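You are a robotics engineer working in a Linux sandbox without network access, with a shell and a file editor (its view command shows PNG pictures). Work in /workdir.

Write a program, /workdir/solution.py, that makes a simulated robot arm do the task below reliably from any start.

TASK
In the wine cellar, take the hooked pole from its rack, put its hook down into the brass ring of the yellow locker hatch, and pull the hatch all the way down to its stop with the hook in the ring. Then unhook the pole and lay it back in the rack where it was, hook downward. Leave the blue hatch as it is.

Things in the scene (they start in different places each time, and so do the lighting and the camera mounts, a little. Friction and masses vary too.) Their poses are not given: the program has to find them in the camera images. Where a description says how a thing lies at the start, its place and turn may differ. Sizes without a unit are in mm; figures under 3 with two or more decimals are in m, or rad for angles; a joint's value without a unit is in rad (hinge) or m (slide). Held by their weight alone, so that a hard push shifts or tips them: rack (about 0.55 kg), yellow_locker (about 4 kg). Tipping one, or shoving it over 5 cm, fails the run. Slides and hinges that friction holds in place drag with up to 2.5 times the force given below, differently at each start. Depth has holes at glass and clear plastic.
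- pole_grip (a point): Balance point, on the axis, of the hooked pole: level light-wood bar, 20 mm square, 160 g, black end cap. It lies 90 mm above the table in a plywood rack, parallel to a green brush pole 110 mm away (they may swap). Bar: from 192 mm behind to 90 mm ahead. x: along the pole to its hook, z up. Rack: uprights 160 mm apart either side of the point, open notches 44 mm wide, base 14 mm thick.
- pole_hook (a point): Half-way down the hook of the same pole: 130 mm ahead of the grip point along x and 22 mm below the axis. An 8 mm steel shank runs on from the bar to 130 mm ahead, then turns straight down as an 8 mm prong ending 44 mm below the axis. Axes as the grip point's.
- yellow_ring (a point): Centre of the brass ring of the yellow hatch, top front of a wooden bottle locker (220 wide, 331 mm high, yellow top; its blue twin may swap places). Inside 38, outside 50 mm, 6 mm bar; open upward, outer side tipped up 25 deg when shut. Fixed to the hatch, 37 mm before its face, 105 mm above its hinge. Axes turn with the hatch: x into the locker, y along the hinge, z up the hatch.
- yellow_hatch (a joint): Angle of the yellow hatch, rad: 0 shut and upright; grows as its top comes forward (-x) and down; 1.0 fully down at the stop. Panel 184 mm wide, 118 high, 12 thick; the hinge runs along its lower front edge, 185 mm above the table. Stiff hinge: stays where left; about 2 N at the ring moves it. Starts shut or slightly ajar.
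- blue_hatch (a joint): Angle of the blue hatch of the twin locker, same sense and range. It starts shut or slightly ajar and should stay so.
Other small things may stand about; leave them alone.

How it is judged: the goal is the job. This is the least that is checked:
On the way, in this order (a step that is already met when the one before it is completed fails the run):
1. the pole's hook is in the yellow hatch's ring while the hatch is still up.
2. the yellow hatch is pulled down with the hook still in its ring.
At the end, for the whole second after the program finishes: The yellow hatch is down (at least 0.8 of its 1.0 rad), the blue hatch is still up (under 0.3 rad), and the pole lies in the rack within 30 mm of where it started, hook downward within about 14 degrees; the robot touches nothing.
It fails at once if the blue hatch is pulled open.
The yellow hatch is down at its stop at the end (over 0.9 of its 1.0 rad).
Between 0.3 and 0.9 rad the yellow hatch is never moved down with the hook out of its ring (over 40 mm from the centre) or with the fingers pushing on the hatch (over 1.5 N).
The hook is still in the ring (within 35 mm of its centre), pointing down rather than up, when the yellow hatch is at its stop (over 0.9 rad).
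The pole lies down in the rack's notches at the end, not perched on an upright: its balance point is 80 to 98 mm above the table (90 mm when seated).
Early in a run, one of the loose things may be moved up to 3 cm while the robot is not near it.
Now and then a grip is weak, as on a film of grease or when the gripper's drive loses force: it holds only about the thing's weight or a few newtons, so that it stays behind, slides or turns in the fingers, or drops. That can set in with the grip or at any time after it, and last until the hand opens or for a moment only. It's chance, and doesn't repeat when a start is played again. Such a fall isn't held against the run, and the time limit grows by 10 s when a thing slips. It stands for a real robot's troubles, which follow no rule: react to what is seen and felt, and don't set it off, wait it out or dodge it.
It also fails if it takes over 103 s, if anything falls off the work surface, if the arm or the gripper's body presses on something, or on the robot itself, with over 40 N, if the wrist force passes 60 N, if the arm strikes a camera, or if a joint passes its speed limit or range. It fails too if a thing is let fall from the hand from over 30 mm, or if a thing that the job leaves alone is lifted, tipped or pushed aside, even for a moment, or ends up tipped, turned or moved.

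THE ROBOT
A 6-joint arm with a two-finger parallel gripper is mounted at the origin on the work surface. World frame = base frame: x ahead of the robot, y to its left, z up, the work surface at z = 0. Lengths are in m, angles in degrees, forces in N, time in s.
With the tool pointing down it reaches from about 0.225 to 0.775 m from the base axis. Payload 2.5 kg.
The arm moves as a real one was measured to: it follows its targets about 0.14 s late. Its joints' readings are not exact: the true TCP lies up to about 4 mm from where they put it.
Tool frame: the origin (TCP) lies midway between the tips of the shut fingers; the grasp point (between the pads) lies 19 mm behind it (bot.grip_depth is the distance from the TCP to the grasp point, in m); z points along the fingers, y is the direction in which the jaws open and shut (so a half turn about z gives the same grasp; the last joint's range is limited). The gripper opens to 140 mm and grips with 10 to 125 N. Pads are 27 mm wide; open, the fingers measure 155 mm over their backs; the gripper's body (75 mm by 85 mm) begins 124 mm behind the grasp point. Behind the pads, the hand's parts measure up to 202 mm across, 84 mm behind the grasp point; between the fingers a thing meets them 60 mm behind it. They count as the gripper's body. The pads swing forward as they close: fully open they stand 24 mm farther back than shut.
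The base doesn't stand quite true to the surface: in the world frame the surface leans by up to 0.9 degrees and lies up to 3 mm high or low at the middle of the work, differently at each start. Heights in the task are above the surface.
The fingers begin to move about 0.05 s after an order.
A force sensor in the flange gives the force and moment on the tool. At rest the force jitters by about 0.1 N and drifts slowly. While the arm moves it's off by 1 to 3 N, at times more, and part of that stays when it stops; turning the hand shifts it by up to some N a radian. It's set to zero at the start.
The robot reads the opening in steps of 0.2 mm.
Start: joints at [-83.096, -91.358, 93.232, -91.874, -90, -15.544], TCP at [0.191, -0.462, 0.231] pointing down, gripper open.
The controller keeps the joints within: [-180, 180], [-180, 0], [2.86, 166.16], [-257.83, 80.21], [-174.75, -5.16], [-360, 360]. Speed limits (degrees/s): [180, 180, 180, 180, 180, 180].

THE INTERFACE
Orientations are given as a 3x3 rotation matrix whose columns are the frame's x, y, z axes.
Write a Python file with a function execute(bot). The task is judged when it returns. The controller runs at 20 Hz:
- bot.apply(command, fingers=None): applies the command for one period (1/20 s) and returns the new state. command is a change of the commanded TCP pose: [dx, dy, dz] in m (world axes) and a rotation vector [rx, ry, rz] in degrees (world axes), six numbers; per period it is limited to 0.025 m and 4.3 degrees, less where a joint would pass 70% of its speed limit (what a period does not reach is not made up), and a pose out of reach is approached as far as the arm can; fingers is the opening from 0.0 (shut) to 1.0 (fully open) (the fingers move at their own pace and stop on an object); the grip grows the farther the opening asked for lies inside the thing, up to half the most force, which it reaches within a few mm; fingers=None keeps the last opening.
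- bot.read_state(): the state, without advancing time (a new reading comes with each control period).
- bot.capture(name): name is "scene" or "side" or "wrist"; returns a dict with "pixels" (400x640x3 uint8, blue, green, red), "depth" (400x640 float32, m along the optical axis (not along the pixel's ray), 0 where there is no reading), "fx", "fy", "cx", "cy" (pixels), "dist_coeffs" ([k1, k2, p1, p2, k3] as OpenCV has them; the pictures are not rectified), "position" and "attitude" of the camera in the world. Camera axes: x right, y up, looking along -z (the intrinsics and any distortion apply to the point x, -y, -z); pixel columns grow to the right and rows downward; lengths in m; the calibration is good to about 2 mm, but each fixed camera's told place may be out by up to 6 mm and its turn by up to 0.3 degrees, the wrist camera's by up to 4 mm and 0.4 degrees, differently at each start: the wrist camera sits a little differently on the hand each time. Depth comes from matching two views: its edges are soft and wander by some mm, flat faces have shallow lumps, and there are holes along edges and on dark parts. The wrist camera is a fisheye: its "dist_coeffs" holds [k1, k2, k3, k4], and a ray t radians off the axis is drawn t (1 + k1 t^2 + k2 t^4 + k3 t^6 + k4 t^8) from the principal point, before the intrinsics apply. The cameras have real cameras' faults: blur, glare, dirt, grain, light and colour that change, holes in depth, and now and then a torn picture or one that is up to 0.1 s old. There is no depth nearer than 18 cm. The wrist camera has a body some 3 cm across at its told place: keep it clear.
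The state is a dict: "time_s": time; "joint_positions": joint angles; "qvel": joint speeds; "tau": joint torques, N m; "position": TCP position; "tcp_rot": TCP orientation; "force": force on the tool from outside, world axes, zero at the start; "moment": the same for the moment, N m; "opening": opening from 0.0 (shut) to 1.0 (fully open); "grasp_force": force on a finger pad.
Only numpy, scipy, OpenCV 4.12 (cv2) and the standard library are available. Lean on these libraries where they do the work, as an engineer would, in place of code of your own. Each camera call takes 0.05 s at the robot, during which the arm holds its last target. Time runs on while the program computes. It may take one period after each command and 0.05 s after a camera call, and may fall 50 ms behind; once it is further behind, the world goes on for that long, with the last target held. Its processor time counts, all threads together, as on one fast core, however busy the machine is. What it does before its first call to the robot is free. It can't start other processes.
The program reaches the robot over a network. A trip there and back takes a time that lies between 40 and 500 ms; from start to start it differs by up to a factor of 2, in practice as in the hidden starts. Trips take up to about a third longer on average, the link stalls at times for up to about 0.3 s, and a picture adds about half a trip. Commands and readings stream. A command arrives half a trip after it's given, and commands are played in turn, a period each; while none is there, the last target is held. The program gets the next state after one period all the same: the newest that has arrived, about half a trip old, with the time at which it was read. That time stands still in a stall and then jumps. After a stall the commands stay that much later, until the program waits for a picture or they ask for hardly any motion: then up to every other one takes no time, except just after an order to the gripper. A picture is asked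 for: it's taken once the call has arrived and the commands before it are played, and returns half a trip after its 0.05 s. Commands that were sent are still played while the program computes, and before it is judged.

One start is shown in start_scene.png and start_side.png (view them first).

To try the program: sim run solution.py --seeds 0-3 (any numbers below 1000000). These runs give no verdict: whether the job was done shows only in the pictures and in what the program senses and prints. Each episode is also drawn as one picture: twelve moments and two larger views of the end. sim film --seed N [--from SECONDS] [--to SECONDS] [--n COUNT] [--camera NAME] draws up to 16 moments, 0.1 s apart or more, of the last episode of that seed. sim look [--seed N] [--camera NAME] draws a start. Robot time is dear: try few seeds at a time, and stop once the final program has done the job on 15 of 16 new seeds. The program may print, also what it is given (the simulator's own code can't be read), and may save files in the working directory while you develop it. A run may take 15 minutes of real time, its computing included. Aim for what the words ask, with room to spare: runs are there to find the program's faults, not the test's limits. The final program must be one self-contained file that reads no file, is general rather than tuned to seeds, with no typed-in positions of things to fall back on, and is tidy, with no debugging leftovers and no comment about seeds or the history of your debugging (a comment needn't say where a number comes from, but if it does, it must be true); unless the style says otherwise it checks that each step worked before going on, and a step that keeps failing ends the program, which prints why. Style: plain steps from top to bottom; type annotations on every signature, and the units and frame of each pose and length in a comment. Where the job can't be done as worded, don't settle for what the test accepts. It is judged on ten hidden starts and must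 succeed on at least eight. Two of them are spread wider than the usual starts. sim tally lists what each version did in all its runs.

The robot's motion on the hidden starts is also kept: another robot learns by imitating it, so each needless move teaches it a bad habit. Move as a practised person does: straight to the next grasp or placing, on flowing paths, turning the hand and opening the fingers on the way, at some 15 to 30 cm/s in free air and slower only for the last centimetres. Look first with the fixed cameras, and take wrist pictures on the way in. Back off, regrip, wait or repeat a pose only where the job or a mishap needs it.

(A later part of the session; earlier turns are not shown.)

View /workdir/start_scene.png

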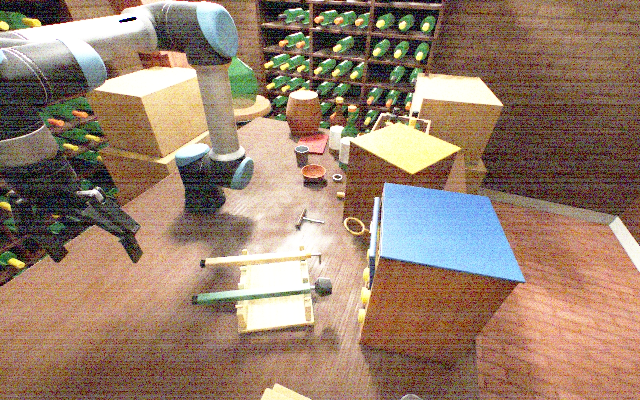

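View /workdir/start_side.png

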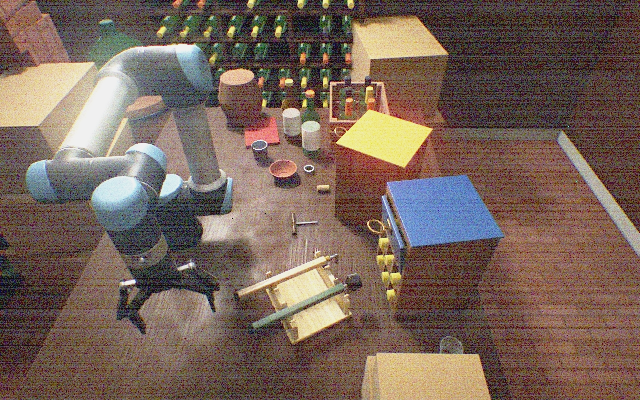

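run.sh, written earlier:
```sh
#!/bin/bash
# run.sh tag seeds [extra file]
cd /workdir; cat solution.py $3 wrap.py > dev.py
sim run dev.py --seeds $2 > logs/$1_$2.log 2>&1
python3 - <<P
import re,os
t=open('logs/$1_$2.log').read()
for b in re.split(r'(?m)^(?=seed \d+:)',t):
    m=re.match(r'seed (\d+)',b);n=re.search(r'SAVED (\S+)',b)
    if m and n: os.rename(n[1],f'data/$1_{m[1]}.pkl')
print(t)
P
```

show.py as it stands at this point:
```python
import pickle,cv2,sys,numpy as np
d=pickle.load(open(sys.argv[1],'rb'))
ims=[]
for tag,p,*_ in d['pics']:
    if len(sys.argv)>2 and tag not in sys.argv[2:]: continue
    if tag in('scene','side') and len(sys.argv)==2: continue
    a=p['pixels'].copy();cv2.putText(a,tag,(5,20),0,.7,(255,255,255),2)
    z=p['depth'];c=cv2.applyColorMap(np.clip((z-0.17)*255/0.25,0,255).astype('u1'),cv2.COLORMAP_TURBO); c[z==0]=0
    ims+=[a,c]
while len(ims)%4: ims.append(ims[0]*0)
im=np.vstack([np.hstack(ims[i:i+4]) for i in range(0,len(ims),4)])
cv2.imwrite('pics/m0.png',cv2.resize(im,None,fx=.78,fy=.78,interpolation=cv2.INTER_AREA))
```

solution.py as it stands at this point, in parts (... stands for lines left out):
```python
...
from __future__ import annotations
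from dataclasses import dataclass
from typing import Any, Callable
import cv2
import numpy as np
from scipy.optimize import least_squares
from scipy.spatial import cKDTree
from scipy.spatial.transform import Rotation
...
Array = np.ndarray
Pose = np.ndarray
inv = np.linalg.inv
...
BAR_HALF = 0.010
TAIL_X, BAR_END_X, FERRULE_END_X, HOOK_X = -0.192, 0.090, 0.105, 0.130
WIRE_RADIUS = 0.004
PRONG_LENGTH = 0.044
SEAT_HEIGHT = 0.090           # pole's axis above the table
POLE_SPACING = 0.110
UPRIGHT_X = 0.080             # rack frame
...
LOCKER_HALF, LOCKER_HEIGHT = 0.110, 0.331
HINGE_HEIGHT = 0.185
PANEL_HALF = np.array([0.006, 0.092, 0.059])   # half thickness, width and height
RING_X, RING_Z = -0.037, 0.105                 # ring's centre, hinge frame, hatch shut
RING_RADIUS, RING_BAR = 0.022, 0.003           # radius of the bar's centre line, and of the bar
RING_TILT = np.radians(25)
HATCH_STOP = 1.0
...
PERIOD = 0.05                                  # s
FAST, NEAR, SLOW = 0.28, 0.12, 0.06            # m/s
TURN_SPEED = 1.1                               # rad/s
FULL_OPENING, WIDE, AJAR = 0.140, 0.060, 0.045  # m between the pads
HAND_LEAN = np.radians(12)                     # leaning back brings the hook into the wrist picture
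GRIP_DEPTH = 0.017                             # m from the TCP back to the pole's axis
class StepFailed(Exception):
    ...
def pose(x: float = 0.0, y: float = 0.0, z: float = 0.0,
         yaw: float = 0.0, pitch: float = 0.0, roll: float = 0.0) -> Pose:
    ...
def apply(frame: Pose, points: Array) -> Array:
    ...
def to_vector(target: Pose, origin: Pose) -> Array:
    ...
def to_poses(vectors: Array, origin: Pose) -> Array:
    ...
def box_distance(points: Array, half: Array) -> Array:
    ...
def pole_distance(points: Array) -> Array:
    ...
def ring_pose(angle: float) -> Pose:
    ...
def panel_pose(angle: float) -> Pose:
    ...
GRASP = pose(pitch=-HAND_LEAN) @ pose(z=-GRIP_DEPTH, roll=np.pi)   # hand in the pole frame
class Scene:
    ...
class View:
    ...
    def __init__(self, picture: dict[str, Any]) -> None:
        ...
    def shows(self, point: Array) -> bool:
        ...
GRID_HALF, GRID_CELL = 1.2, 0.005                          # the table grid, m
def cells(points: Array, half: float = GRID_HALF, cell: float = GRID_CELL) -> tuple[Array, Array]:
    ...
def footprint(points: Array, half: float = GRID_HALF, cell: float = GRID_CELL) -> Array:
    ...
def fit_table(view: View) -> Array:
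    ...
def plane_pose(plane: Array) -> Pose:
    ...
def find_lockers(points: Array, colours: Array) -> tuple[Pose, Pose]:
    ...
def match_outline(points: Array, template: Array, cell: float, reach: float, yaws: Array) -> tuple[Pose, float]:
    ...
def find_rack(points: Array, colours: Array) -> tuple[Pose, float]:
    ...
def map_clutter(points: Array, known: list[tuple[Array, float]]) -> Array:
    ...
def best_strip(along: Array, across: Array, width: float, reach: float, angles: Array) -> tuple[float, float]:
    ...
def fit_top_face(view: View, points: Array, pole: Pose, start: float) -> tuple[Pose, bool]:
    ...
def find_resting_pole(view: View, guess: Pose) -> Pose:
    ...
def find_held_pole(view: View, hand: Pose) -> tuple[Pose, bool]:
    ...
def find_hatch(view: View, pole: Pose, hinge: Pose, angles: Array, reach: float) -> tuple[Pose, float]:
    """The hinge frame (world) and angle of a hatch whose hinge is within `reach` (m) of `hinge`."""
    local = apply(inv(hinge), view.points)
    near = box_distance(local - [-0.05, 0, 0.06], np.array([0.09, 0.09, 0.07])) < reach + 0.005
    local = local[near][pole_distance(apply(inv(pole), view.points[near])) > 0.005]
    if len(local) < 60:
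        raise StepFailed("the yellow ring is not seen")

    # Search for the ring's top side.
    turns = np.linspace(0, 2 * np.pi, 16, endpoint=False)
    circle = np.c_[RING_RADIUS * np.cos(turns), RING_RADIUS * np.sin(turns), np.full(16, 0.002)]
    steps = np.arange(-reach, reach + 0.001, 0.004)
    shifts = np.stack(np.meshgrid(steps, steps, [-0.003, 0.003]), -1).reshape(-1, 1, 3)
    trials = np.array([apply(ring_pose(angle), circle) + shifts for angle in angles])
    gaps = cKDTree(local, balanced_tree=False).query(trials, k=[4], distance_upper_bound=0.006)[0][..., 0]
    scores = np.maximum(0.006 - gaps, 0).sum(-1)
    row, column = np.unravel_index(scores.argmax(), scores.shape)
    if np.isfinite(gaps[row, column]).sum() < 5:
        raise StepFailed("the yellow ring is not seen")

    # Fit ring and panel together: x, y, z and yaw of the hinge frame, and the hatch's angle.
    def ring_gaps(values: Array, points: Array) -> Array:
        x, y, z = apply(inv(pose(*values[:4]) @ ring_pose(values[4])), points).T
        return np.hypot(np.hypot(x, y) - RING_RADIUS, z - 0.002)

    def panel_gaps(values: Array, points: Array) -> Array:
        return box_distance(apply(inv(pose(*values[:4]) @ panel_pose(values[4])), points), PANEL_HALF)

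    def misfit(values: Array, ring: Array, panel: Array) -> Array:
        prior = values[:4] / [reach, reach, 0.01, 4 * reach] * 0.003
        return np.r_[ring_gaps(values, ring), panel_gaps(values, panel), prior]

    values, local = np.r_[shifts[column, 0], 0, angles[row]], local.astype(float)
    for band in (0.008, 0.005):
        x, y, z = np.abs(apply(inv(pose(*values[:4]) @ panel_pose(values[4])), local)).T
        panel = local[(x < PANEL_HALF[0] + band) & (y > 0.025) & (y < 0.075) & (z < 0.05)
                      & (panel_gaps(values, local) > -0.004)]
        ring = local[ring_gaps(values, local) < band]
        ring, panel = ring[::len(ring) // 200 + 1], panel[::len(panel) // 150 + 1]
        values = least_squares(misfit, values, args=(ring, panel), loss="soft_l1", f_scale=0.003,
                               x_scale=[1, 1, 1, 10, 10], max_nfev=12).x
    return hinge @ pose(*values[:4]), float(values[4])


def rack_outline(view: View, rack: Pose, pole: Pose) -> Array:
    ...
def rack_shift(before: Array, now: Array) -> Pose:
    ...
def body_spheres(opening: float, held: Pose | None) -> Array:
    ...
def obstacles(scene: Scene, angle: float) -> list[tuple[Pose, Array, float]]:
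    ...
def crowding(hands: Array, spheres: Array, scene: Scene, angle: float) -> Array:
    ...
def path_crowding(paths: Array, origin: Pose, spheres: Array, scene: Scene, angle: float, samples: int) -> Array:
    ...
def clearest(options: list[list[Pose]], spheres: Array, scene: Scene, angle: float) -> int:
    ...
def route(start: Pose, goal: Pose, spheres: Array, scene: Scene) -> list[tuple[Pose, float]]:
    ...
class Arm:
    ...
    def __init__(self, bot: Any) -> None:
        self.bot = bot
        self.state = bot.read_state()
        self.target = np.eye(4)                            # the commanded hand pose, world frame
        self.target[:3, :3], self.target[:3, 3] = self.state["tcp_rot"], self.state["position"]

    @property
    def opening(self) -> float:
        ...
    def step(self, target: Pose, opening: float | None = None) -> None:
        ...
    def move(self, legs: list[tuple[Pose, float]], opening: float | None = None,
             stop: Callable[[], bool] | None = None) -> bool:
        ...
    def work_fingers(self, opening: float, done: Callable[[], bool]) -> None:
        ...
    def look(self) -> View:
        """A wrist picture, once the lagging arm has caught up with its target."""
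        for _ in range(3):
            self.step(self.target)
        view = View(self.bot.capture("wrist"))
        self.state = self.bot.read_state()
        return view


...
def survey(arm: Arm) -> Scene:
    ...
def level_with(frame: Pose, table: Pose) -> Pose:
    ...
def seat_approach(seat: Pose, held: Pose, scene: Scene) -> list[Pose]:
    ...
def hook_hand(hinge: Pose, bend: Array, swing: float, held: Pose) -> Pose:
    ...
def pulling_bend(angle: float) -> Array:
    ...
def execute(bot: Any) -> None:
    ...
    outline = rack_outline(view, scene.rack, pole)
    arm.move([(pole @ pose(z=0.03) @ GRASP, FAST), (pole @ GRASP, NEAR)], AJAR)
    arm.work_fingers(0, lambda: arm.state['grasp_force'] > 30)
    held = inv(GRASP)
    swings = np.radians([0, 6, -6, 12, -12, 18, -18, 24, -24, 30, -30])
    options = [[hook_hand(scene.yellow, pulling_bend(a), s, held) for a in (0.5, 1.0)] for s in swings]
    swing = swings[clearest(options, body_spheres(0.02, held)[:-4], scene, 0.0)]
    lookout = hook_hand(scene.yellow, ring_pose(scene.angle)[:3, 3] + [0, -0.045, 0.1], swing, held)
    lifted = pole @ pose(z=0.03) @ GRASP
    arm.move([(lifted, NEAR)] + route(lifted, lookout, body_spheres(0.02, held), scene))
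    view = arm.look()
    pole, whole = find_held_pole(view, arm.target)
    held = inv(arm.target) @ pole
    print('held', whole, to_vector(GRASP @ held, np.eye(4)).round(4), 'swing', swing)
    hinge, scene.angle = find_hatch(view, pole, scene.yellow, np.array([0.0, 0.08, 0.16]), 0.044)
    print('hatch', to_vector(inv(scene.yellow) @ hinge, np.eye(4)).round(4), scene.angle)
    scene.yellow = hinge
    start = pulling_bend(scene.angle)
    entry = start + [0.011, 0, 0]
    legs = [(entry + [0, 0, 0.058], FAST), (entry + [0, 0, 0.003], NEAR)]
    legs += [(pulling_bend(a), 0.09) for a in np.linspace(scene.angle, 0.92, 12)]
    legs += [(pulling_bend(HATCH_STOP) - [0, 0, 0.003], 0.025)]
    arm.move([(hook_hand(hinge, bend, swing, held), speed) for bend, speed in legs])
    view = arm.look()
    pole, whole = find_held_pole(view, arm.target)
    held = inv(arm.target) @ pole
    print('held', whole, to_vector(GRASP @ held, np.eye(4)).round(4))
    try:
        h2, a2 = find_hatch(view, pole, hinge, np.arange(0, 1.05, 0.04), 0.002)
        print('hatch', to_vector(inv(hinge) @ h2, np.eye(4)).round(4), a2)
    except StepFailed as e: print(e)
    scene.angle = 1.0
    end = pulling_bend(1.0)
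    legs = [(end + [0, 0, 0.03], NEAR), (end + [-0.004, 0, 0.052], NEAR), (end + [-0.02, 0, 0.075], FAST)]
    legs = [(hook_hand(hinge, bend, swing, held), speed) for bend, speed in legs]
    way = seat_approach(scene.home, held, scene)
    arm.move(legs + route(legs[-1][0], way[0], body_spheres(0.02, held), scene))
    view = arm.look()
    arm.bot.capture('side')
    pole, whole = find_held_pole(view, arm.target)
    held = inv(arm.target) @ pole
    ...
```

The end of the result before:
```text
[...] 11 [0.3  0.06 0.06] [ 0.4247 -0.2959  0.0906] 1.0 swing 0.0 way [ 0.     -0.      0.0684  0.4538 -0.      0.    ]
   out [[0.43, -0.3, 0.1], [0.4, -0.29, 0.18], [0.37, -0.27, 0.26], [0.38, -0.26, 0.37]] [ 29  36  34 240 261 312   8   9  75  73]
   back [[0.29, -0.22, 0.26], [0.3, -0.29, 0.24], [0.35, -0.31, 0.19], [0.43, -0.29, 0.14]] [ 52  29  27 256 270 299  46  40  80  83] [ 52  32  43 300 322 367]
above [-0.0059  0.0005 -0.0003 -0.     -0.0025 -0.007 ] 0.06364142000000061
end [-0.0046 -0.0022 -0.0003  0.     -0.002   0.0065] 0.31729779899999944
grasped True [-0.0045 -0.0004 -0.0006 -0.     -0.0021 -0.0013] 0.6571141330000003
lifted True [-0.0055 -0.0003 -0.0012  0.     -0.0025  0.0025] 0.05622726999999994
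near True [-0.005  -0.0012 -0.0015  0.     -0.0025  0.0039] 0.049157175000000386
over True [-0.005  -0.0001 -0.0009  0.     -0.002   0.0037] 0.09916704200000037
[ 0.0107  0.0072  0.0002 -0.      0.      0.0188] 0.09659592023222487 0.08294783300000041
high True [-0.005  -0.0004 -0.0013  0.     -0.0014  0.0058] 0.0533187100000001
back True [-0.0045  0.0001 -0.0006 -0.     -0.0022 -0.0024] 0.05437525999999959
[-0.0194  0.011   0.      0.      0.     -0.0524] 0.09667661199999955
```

```bash
cd /workdir; time ./run.sh a 10-11
```

```text
seed 10: stopped at 13.06 s: the force at the wrist passed 60 N (13.06 s, 0.74 s of it while the program computed)
  peaks (forces smoothed over 0.04 s; joint_speed as a share of its limit): {'wrist_N': 62.53, 'joint_speed': 0.48}
  printed:
    home [-0.00406366  0.00237984  0.00016035]
    held True [-0.0005  0.0016 -0.004  -0.      0.0001  0.012 ] swing 0.0
    hatch [ 0.038   0.037   0.0009 -0.     -0.      0.0495] -0.027268406357317355
    held False [-0.0422  0.0041 -0.0244  0.0027 -0.5393 -0.0095]
    the yellow ring is not seen
    SAVED data/r1799217712680636867.pkl
seed 11: ran (19.8 s, 1.43 s of it while the program computed)
  peaks (forces smoothed over 0.04 s; joint_speed as a share of its limit): {'wrist_N': 7.87, 'joint_speed': 0.34}
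  printed:
    home [-0.0041058   0.00603004 -0.00055288]
    held True [-0.0002 -0.0011 -0.0045  0.0001 -0.0064 -0.0049] swing 0.0
    hatch [-0.0075  0.0295 -0.001  -0.      0.      0.0095] 0.09503833809366373
    held True [ 0.0007 -0.0008 -0.0012 -0.     -0.0076  0.0018]
    hatch [ 0.0024  0.0021  0.0022  0.     -0.     -0.0031] 1.0054893145534944
    held True [-0.0008 -0.0008 -0.0009 -0.     -0.0049  0.0011]
    rack [-0.002  -0.002   0.      0.      0.      0.0175]
    end [ 0.0015 -0.0005 -0.0018 -0.0001 -0.0101 -0.0236]
    SAVED data/r1799217714880496152.pkl
seed 10 drawn, picture: /workdir/pics/film_18_10.png
seed 11 drawn, picture: /workdir/pics/film_18_11.png
2 run


real	5m21.500s
user	0m0.082s
sys	0m0.042s
```

```bash
cd /workdir; python3 - <<'E'
import pickle,cv2,numpy as np
ims=[]
for s in(10,11):
    d=pickle.load(open(f'data/a_{s}.pkl','rb'))
    for tag,p,*_ in d['pics']:
        if 'wrist' not in tag: continue
        a=p['pixels'].copy();cv2.putText(a,f'{s} '+tag,(5,20),0,.7,(255,255,255),2)
        z=p['depth'];c=cv2.applyColorMap(np.clip((z-0.17)*255/0.25,0,255).astype('u1'),cv2.COLORMAP_TURBO); c[z==0]=0
        ims+=[a,c]
while len(ims)%4: ims.append(ims[0]*0)
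im=np.vstack([np.hstack(ims[i:i+4]) for i in range(0,len(ims),4)])
cv2.imwrite('pics/m0.png',cv2.resize(im,None,fx=.7,fy=.7,interpolation=cv2.INTER_AREA))
E
cat > lg.py <<'E'
import pickle,numpy as np,sys
np.set_printoptions(precision=2,suppress=True,linewidth=200)
d=pickle.load(open(sys.argv[1],'rb'))
for c,f,s in d['log'][::int(sys.argv[4]) if len(sys.argv)>4 else 2]:
    if float(sys.argv[2])<s['time_s']<float(sys.argv[3]): print(f"{s['time_s']:.2f}",(s['position']*1e3).round(1),s['force'].round(1),(s['moment']@s['tcp_rot']),round(s['opening']*140,1),round(s['grasp_force']))
E
python3 lg.py data/a_11.pkl 7 13;echo; python3 lg.py data/a_10.pkl 6.5 13.5 3
```

View /workdir/pics/m0.png

View /workdir/pics/film_18_11.png

```text
7.78 [ 380.4 -256.1  370.9] [ 1.1  0.4 -1.3] [-0.  -0.5  0. ] 17.6 61
7.88 [ 380.4 -256.1  370.9] [ 1.2  0.2 -1.3] [ 0.01 -0.51  0.  ] 17.6 61
8.07 [ 380.4 -256.1  370.9] [ 1.1 -0.  -1.4] [ 0.01 -0.51  0.  ] 17.6 61
8.18 [ 380.4 -256.1  370.9] [ 1.   0.3 -1.2] [-0.01 -0.5   0.  ] 17.6 61
8.28 [ 380.1 -255.3  370.6] [ 1.6 -1.1 -0.6] [-0.11 -0.48  0.01] 17.6 61
8.34 [ 379.3 -253.1  369.8] [ 1.1 -0.9 -0.8] [-0.13 -0.47  0.  ] 17.6 61
8.43 [ 376.8 -245.5  367.4] [ 0.4 -1.7 -0.3] [-0.24 -0.43  0.  ] 17.6 61
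8.57 [ 368.4 -220.4  359.2] [ 1.  -0.4 -1. ] [ 0.02 -0.49  0.  ] 17.6 61
8.66 [ 363.2 -204.5  352.5] [1.2 1.5 0.4] [ 0.19 -0.51  0.01] 17.6 61
8.77 [ 358.7 -191.2  341.9] [ 0.6  1.8 -0.2] [ 0.21 -0.52  0.  ] 17.6 61
8.88 [ 357.1 -186.4  329.6] [ 1.5  0.2 -0. ] [ 0.08 -0.49  0.01] 17.6 61
8.97 [ 356.7 -185.4  318.7] [ 0.7  0.8 -1.1] [ 0.02 -0.48  0.  ] 17.6 61
9.05 [ 356.4 -185.   311.1] [ 0.8  0.7 -0.4] [ 0.03 -0.47  0.  ] 17.6 61
9.18 [ 354.7 -185.3  300.9] [ 1.7  0.1 -0.4] [ 0.01 -0.42  0.01] 17.6 61
9.27 [ 351.4 -185.7  295. ] [ 1.5  0.2 -1.3] [ 0.01 -0.44  0.  ] 17.6 61
9.38 [ 344.4 -186.7  288.7] [ 3.9  2.1 -0.5] [ 0.23  0.45 -0.07] 17.6 61
9.46 [ 339.4 -187.4  284.8] [ 3.5  1.8 -0.1] [ 0.26  0.43 -0.08] 17.6 61
9.56 [ 332.7 -188.4  279. ] [ 3.7  1.3 -0.7] [ 0.25  0.42 -0.09] 17.6 61
9.68 [ 325.4 -189.5  271.7] [ 4.   2.1 -0. ] [ 0.25  0.42 -0.08] 17.6 61
9.75 [ 321.  -190.1  266.7] [2.9 2.5 0.1] [ 0.25  0.42 -0.09] 17.6 61
9.88 [ 314.3 -191.1  257.8] [3.3 1.8 0.3] [ 0.24  0.43 -0.09] 17.6 61
9.98 [ 309.2 -191.9  249.5] [3.5 1.8 0.1] [ 0.24  0.43 -0.08] 17.6 61
10.08 [ 305.3 -192.4  241.5] [4.3 2.  0.3] [ 0.23  0.44 -0.08] 17.6 61
10.17 [ 302.4 -193.   234.7] [0.9 0.2 2.4] [ 0.09 -0.18 -0.02] 17.6 62
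10.28 [ 299.4 -193.5  225.5] [1.4 0.2 1.7] [ 0.06 -0.23 -0.02] 17.6 62
10.37 [ 297.4 -193.8  217.6] [0.4 0.8 0.2] [ 0.07 -0.25 -0.02] 17.6 62
10.46 [ 296.  -194.   210.2] [0.8 1.1 0.9] [ 0.06 -0.29 -0.03] 17.6 62
10.53 [ 295.3 -194.1  205.2] [0.9 1.2 0.3] [ 0.07 -0.3  -0.02] 17.6 62
10.68 [ 294.7 -194.2  199. ] [1.1 0.8 1.2] [ 0.07 -0.32 -0.02] 17.6 62
10.75 [ 294.6 -194.2  196.8] [0.9 0.6 0.7] [ 0.07 -0.31 -0.02] 17.6 62
10.88 [ 294.5 -194.3  193.6] [0.6 0.6 1. ] [ 0.07 -0.32 -0.02] 17.6 62
11.82 [ 294.4 -194.3  188.7] [1.  0.6 0.1] [ 0.09 -0.33 -0.02] 17.6 62
11.91 [ 294.4 -194.3  188.7] [0.7 0.5 0.5] [ 0.09 -0.33 -0.02] 17.6 62
11.98 [ 294.4 -194.3  188.7] [1.  0.3 0.3] [ 0.09 -0.32 -0.02] 17.6 62
12.10 [ 294.4 -194.3  188.7] [0.3 0.7 0.4] [ 0.09 -0.33 -0.03] 17.6 62
12.20 [ 294.4 -194.3  188.7] [1.  0.5 0.5] [ 0.08 -0.34 -0.01] 17.6 62
12.32 [ 294.3 -194.2  189.4] [ 1.4  0.4 -1.6] [ 0.01 -0.52  0.  ] 17.6 62
12.41 [ 294.1 -194.2  192.5] [ 1.3  0.9 -1.2] [ 0.01 -0.5   0.  ] 17.6 62
12.49 [ 293.9 -194.3  198.4] [ 0.6  0.3 -1.4] [ 0.01 -0.5  -0.01] 17.6 62
12.57 [ 293.5 -194.5  206.7] [ 1.7  0.3 -1.8] [-0.01 -0.49  0.  ] 17.6 62
12.67 [ 292.6 -194.7  217.2] [ 0.7  0.2 -2.9] [ 0.   -0.46  0.01] 17.6 62
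12.80 [ 288.3 -195.8  234.1] [ 1.4  1.1 -1.9] [ 0.08 -0.42 -0.01] 17.6 62
12.92 [ 282.3 -202.3  247.9] [-0.   2.2 -0.8] [ 0.23 -0.49 -0.01] 17.6 62

6.60 [ 511.9 -133.1  315.2] [ 0.4 -2.1 -1.4] [-0.01 -0.48 -0.07] 17.8 62
7.50 [ 531.7 -103.9  371.8] [ 0.7 -2.3 -2. ] [ 0.03 -0.48 -0.06] 17.8 62
7.65 [ 531.7 -103.9  371.8] [ 0.5 -2.  -2.2] [ 0.02 -0.48 -0.06] 17.8 62
7.79 [ 533.6 -100.8  371.3] [-0.1 -2.8 -2.2] [-0.13 -0.57 -0.07] 17.8 62
7.93 [543.4 -84.4 368.4] [-0.1 -3.8 -1.3] [-0.14 -0.59 -0.06] 17.8 62
8.10 [562.  -52.4 361.2] [ 0.8 -0.5 -1.3] [ 0.16 -0.37 -0.05] 17.8 62
8.23 [570.8 -36.  351. ] [-13.8  -3.    2.4] [-0.41 -4.78  0.14] 17.8 62
8.39 [573.4 -30.6 334.1] [-8.6 -1.2  0.8] [ 0.16 -3.12 -0.09] 17.8 62
8.53 [573.6 -29.9 318.4] [ 2.5 -1.9 -1. ] [-0.05  0.52 -0.05] 17.8 62
8.69 [568.3 -30.1 305.4] [ 3.7 -1.3 -0.3] [-0.02  0.79 -0.06] 17.8 62
8.85 [557.3 -30.9 298. ] [ 3.  -1.2 -0.4] [-0.01  0.77 -0.05] 17.8 62
9.00 [546.2 -31.7 290.9] [ 3.  -1.2  0.3] [ 0.01  0.7  -0.07] 17.8 62
9.15 [535.8 -32.5 282.5] [ 2.9 -1.1  1. ] [ 0.02  0.6  -0.07] 17.8 62
9.27 [528.3 -33.  275.2] [ 2.1 -1.8  0.4] [ 0.01  0.49 -0.06] 17.8 62
9.44 [518.4 -33.7 263.3] [ 3.3 -2.2  4.5] [-0.07  1.66 -0.01] 17.8 62
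9.54 [514.1 -34.1 256.6] [ 5.6 -1.4  4.5] [-0.05  2.69 -0.07] 17.8 62
9.75 [506.1 -34.5 239.9] [ 7.2 -1.7  5. ] [-0.03  2.97 -0.04] 17.8 62
9.90 [502.  -34.7 227.3] [ 8.3 -1.2  5.7] [-0.08  3.21 -0.05] 17.8 62
10.05 [499.5 -34.8 215.2] [ 8.  -1.5  5.7] [-0.08  3.47 -0.07] 17.8 62
10.20 [498.4 -34.8 207. ] [ 9.  -1.4  6.1] [-0.06  3.71 -0.1 ] 17.8 63
10.36 [498.2 -34.8 202.1] [ 9.5 -0.6  6.9] [ 0.09  3.73 -0.05] 17.8 63
10.50 [498.  -34.8 198.5] [ 9.9 -1.5  6.6] [-0.1   4.   -0.03] 17.8 63
10.65 [498.  -34.8 195.7] [10.2 -1.4  7.6] [-0.03  4.15 -0.03] 17.8 63
11.35 [497.9 -34.8 194.5] [ 9.3 -1.6  8.5] [-0.02  3.82 -0.07] 17.8 63
11.51 [497.9 -34.8 194.5] [ 9.4 -1.4  8.6] [-0.03  3.81 -0.07] 17.8 63
11.65 [497.9 -34.7 194.5] [ 2.5 -2.2  6.3] [-0.11  1.82 -0.03] 17.8 63
11.79 [502.  -34.7 197.7] [ 2.3 -1.4  5.7] [-0.04  1.94 -0.02] 17.8 63
11.95 [510.7 -34.6 204.3] [-12.7  -0.7   4.9] [ 0.73 -3.07 -0.3 ] 17.8 64
12.12 [523.9 -34.3 214.2] [-9.9 -0.   6.1] [ 0.57 -2.18 -0.24] 17.8 67
12.24 [530.7 -34.4 223.1] [-8.4 -3.6  6.2] [-0.08 -1.72  0.  ] 17.8 69
12.40 [528.9 -35.6 239.9] [ 1.5 -1.9 -1.4] [ 0.08  1.02 -0.05] 17.8 68
12.51 [519.9 -42.  251.4] [ 0.3 -2.2  0.2] [ 0.13  0.83 -0.03] 17.8 68
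12.72 [500.4 -72.7 245. ] [ 1.7 -1.4  2.2] [ 0.17  1.05 -0.01] 17.8 68
12.86 [495.9 -95.9 219.5] [ 1.2 -2.5  2.1] [0.22 0.96 0.05] 17.8 68
```

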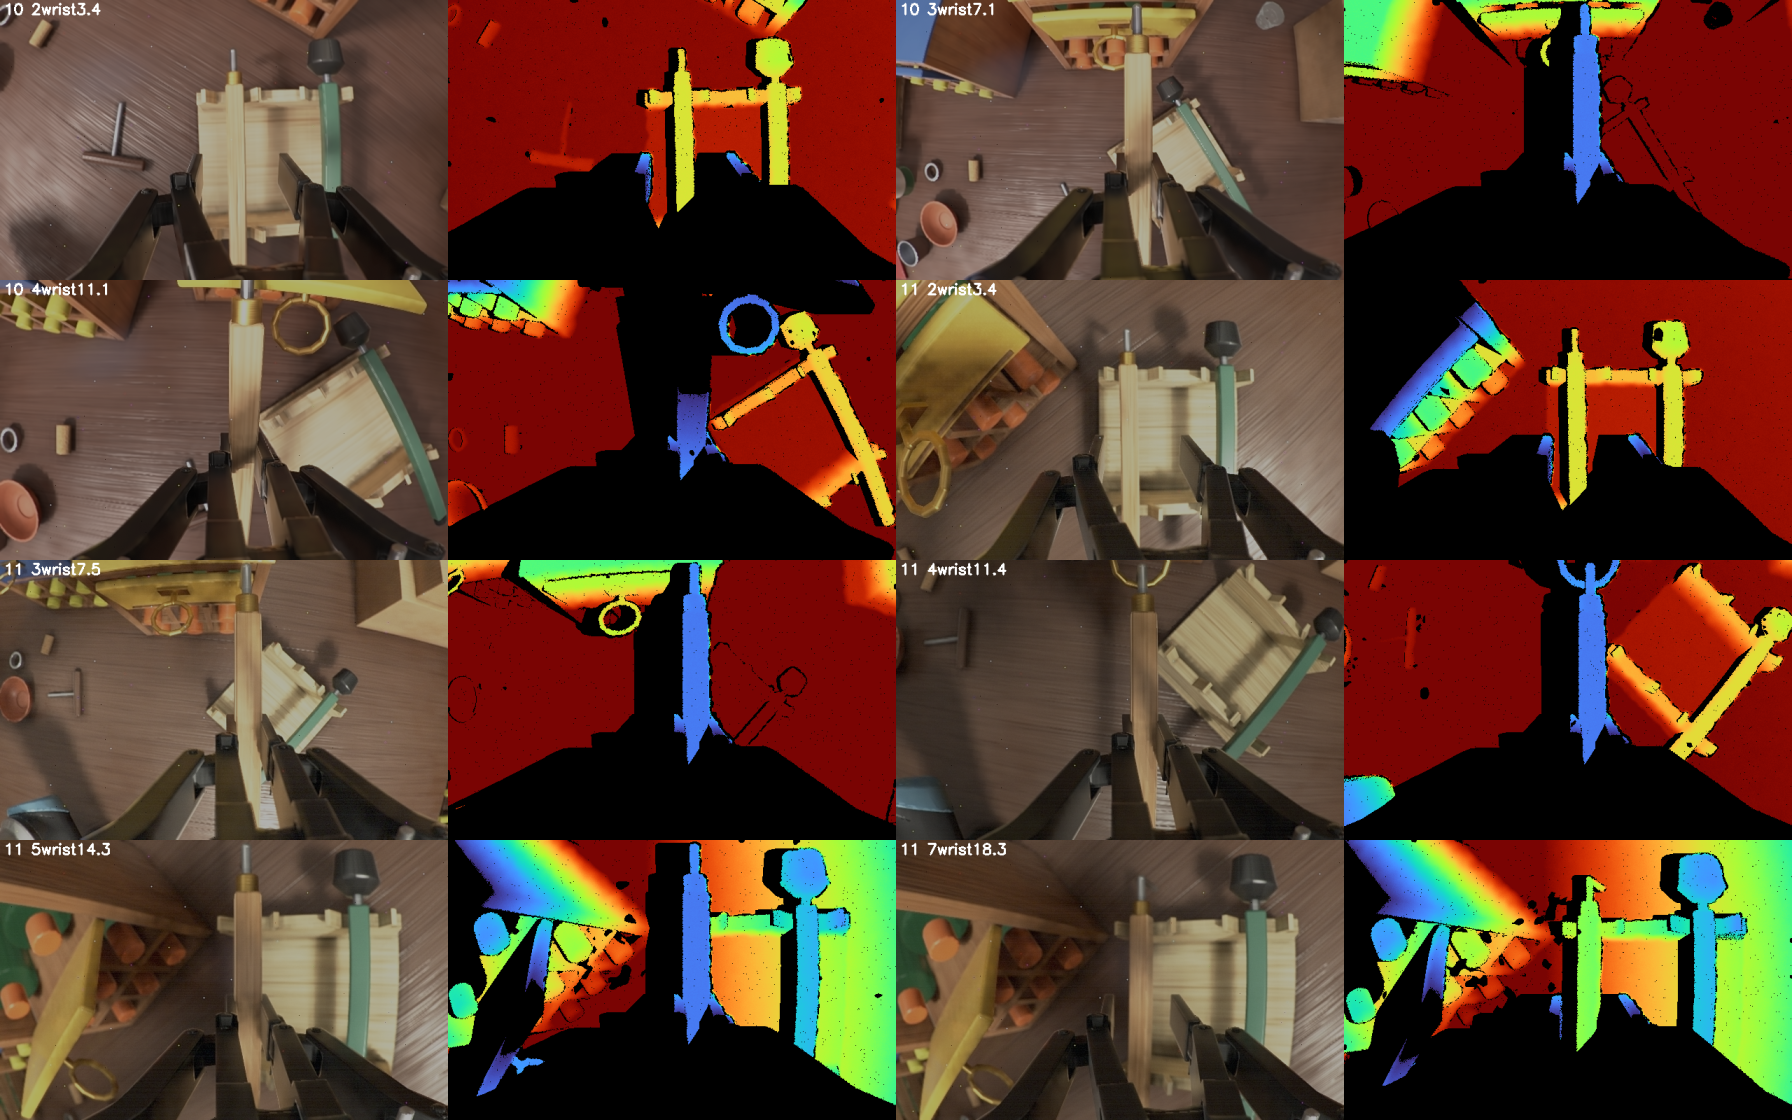

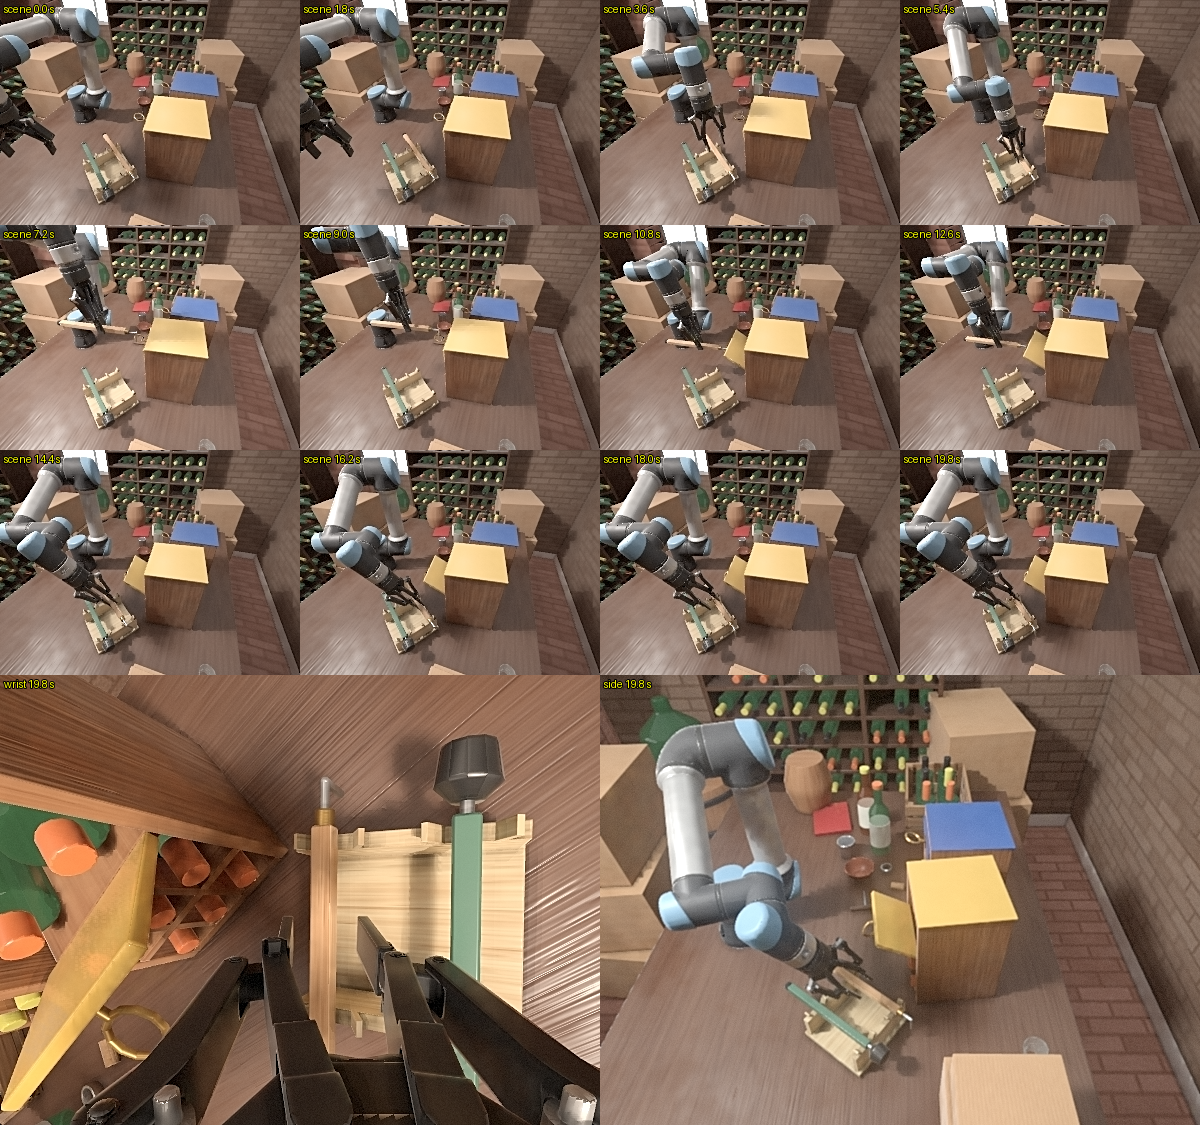

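```bash
cd /workdir; python3 - <<'E'
s=open('core.py').read()
a=s.index("    # Search for the ring's top side.");b=s.index("    # Fit ring and panel together")
s=s[:a]+'''    # Search with marks on the ring's top side and on the panel's top edge and face.
    turns = np.linspace(0, 2 * np.pi, 16, endpoint=False)
    circle = np.c_[RING_RADIUS * np.cos(turns), RING_RADIUS * np.sin(turns), np.full(16, 0.002)]
    marks = np.array([(x, y, z) for x, z in ((0, PANEL_HALF[2]), (-PANEL_HALF[0], 0.03), (-PANEL_HALF[0], -0.02))
                      for y in np.linspace(-0.085, 0.085, 6)])
    steps = np.arange(-reach, reach + 0.001, 0.005)
    shifts = np.stack(np.meshgrid(steps, steps, [0]), -1).reshape(-1, 1, 3)
    trials = np.array([np.r_[apply(ring_pose(angle), circle), apply(panel_pose(angle), marks)] + shifts
                       for angle in angles])
    tree = cKDTree(local[::2], balanced_tree=False)
    gaps = tree.query(trials, k=[3], distance_upper_bound=0.008)[0][..., 0]
    closeness = np.maximum(0.008 - gaps, 0)
    scores = closeness[..., :16].sum(-1) * (0.01 + closeness[..., 16:].sum(-1))
    row, column = np.unravel_index(scores.argmax(), scores.shape)

'''+s[b:]
s=s.replace('''    return hinge @ pose(*values[:4]), float(values[4])
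''','''    # A real ring shows as an arc round an empty middle.
    x, y, z = apply(inv(pose(*values[:4]) @ ring_pose(values[4])), local).T
    on_ring = ring_gaps(values, local) < 0.004
    sectors = np.histogram(np.arctan2(y, x)[on_ring], 16, (-np.pi, np.pi))[0]
    filled = ((np.hypot(x, y) < 0.013) & (np.abs(z) < 0.008)).sum()
    if (sectors >= 8).sum() < 4 or filled > 0.3 * on_ring.sum() or not -0.08 < values[4] < HATCH_STOP + 0.1:
        raise StepFailed("the yellow ring is not seen")
    return hinge @ pose(*values[:4]), float(values[4])
''')
s=s.replace("prior = values[:4] / [reach, reach, 0.01, 4 * reach] * 0.003","prior = values[:4] / [reach + 0.001, reach + 0.001, reach / 2 + 0.0002, 4 * reach + 0.001] * 0.004")
s=s.replace('''self.state["tcp_rot"], self.state["position"]
''','''self.state["tcp_rot"], self.state["position"]
        self.mount = inv(View(bot.capture("wrist")).pose) @ self.target   # hand in the wrist camera's frame
''')
s=s.replace("for _ in range(3):\n            self.step","for _ in range(4):\n            self.step")
open('core.py','w').write(s)
s=open('steps.py').read()
s=s.replace("find_held_pole(view, arm.target)","find_held_pole(view, view.pose @ arm.mount)").replace("held = inv(arm.target) @ pole","held = inv(view.pose @ arm.mount) @ pole; print('lag',(to_vector(view.pose@arm.mount,arm.target)[:3]-arm.target[:3,3]).round(4))")
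s=s.replace("[0, -0.045, 0.1]","[0, -0.065, 0.1]").replace("0.044)","0.045)").replace("0.04), 0.002)","0.04), 0)")
s=s.replace("    end = pulling_bend(1.0)\n","    end = pulling_bend(1.0)\n    if not whole: return\n")
open('steps.py','w').write(s)
E
cat core.py steps.py > solution.py
cat > t2.py <<'E'
from solution import *
import pickle,time,sys
np.set_printoptions(precision=4,suppress=True,linewidth=200)
E=np.eye(4)
class B:
    def __init__(s,d): s.d=d
    def read_state(s): return s.d['s0']
    def capture(s,n): return [p for t,p,*_ in s.d['pics'] if n in t][0]
for f in sys.argv[1:]:
    d=pickle.load(open(f,'rb'));arm=Arm(B(d));sc=survey(arm)
    W=[x for x in d['pics'] if 'wrist' in x[0]]
    def hand(st): T=np.eye(4);T[:3,:3]=st['tcp_rot'];T[:3,3]=st['position'];return T
    v=View(W[1][1]);p,_=find_held_pole(v,hand(W[1][3]))
    for off in[(0,0,0,0),(.03,0,0,0),(-.02,.02,.004,.06),(0,-.01,-.005,-.06)]:
        t=time.process_time()
        try: h,a=find_hatch(v,p,sc.yellow@pose(*off),np.array([0,.08,.16]),.045);print(to_vector(inv(sc.yellow)@h,E),a,time.process_time()-t)
        except StepFailed as e: print(e)
    v=View(W[2][1]);p,_=find_held_pole(v,hand(W[2][3]))
    print(find_hatch(v,p,h,np.arange(0,1.05,.04),0)[1])
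E
python3 t2.py data/a_10.pkl data/a_11.pkl
```

```text
[ 0.0023 -0.0223  0.0016 -0.      0.      0.0295] 0.14997761512197716 0.09289846199999996
[ 0.0023 -0.0223  0.0016 -0.      0.      0.0295] 0.15005834952261798 0.0937017619999998
[ 0.0023 -0.0223  0.0016 -0.     -0.      0.0296] 0.15031754454648702 0.109394553
[-0.0043 -0.0276  0.     -0.     -0.     -0.0772] 0.1178508211832794 0.10416762400000001
0.9860207902195914
[-0.0075  0.0295 -0.0014 -0.      0.      0.0117] 0.09553936737977889 0.13840401599999996
[-0.0075  0.0295 -0.0014 -0.      0.      0.0117] 0.09562392033490778 0.10857474999999983
[-0.0072  0.0295 -0.0012 -0.      0.      0.0117] 0.09904597604040725 0.10235943799999969
[-0.0074  0.0296 -0.0014 -0.     -0.      0.0119] 0.09712850807953084 0.09478031599999959
0.9880261548004063
```

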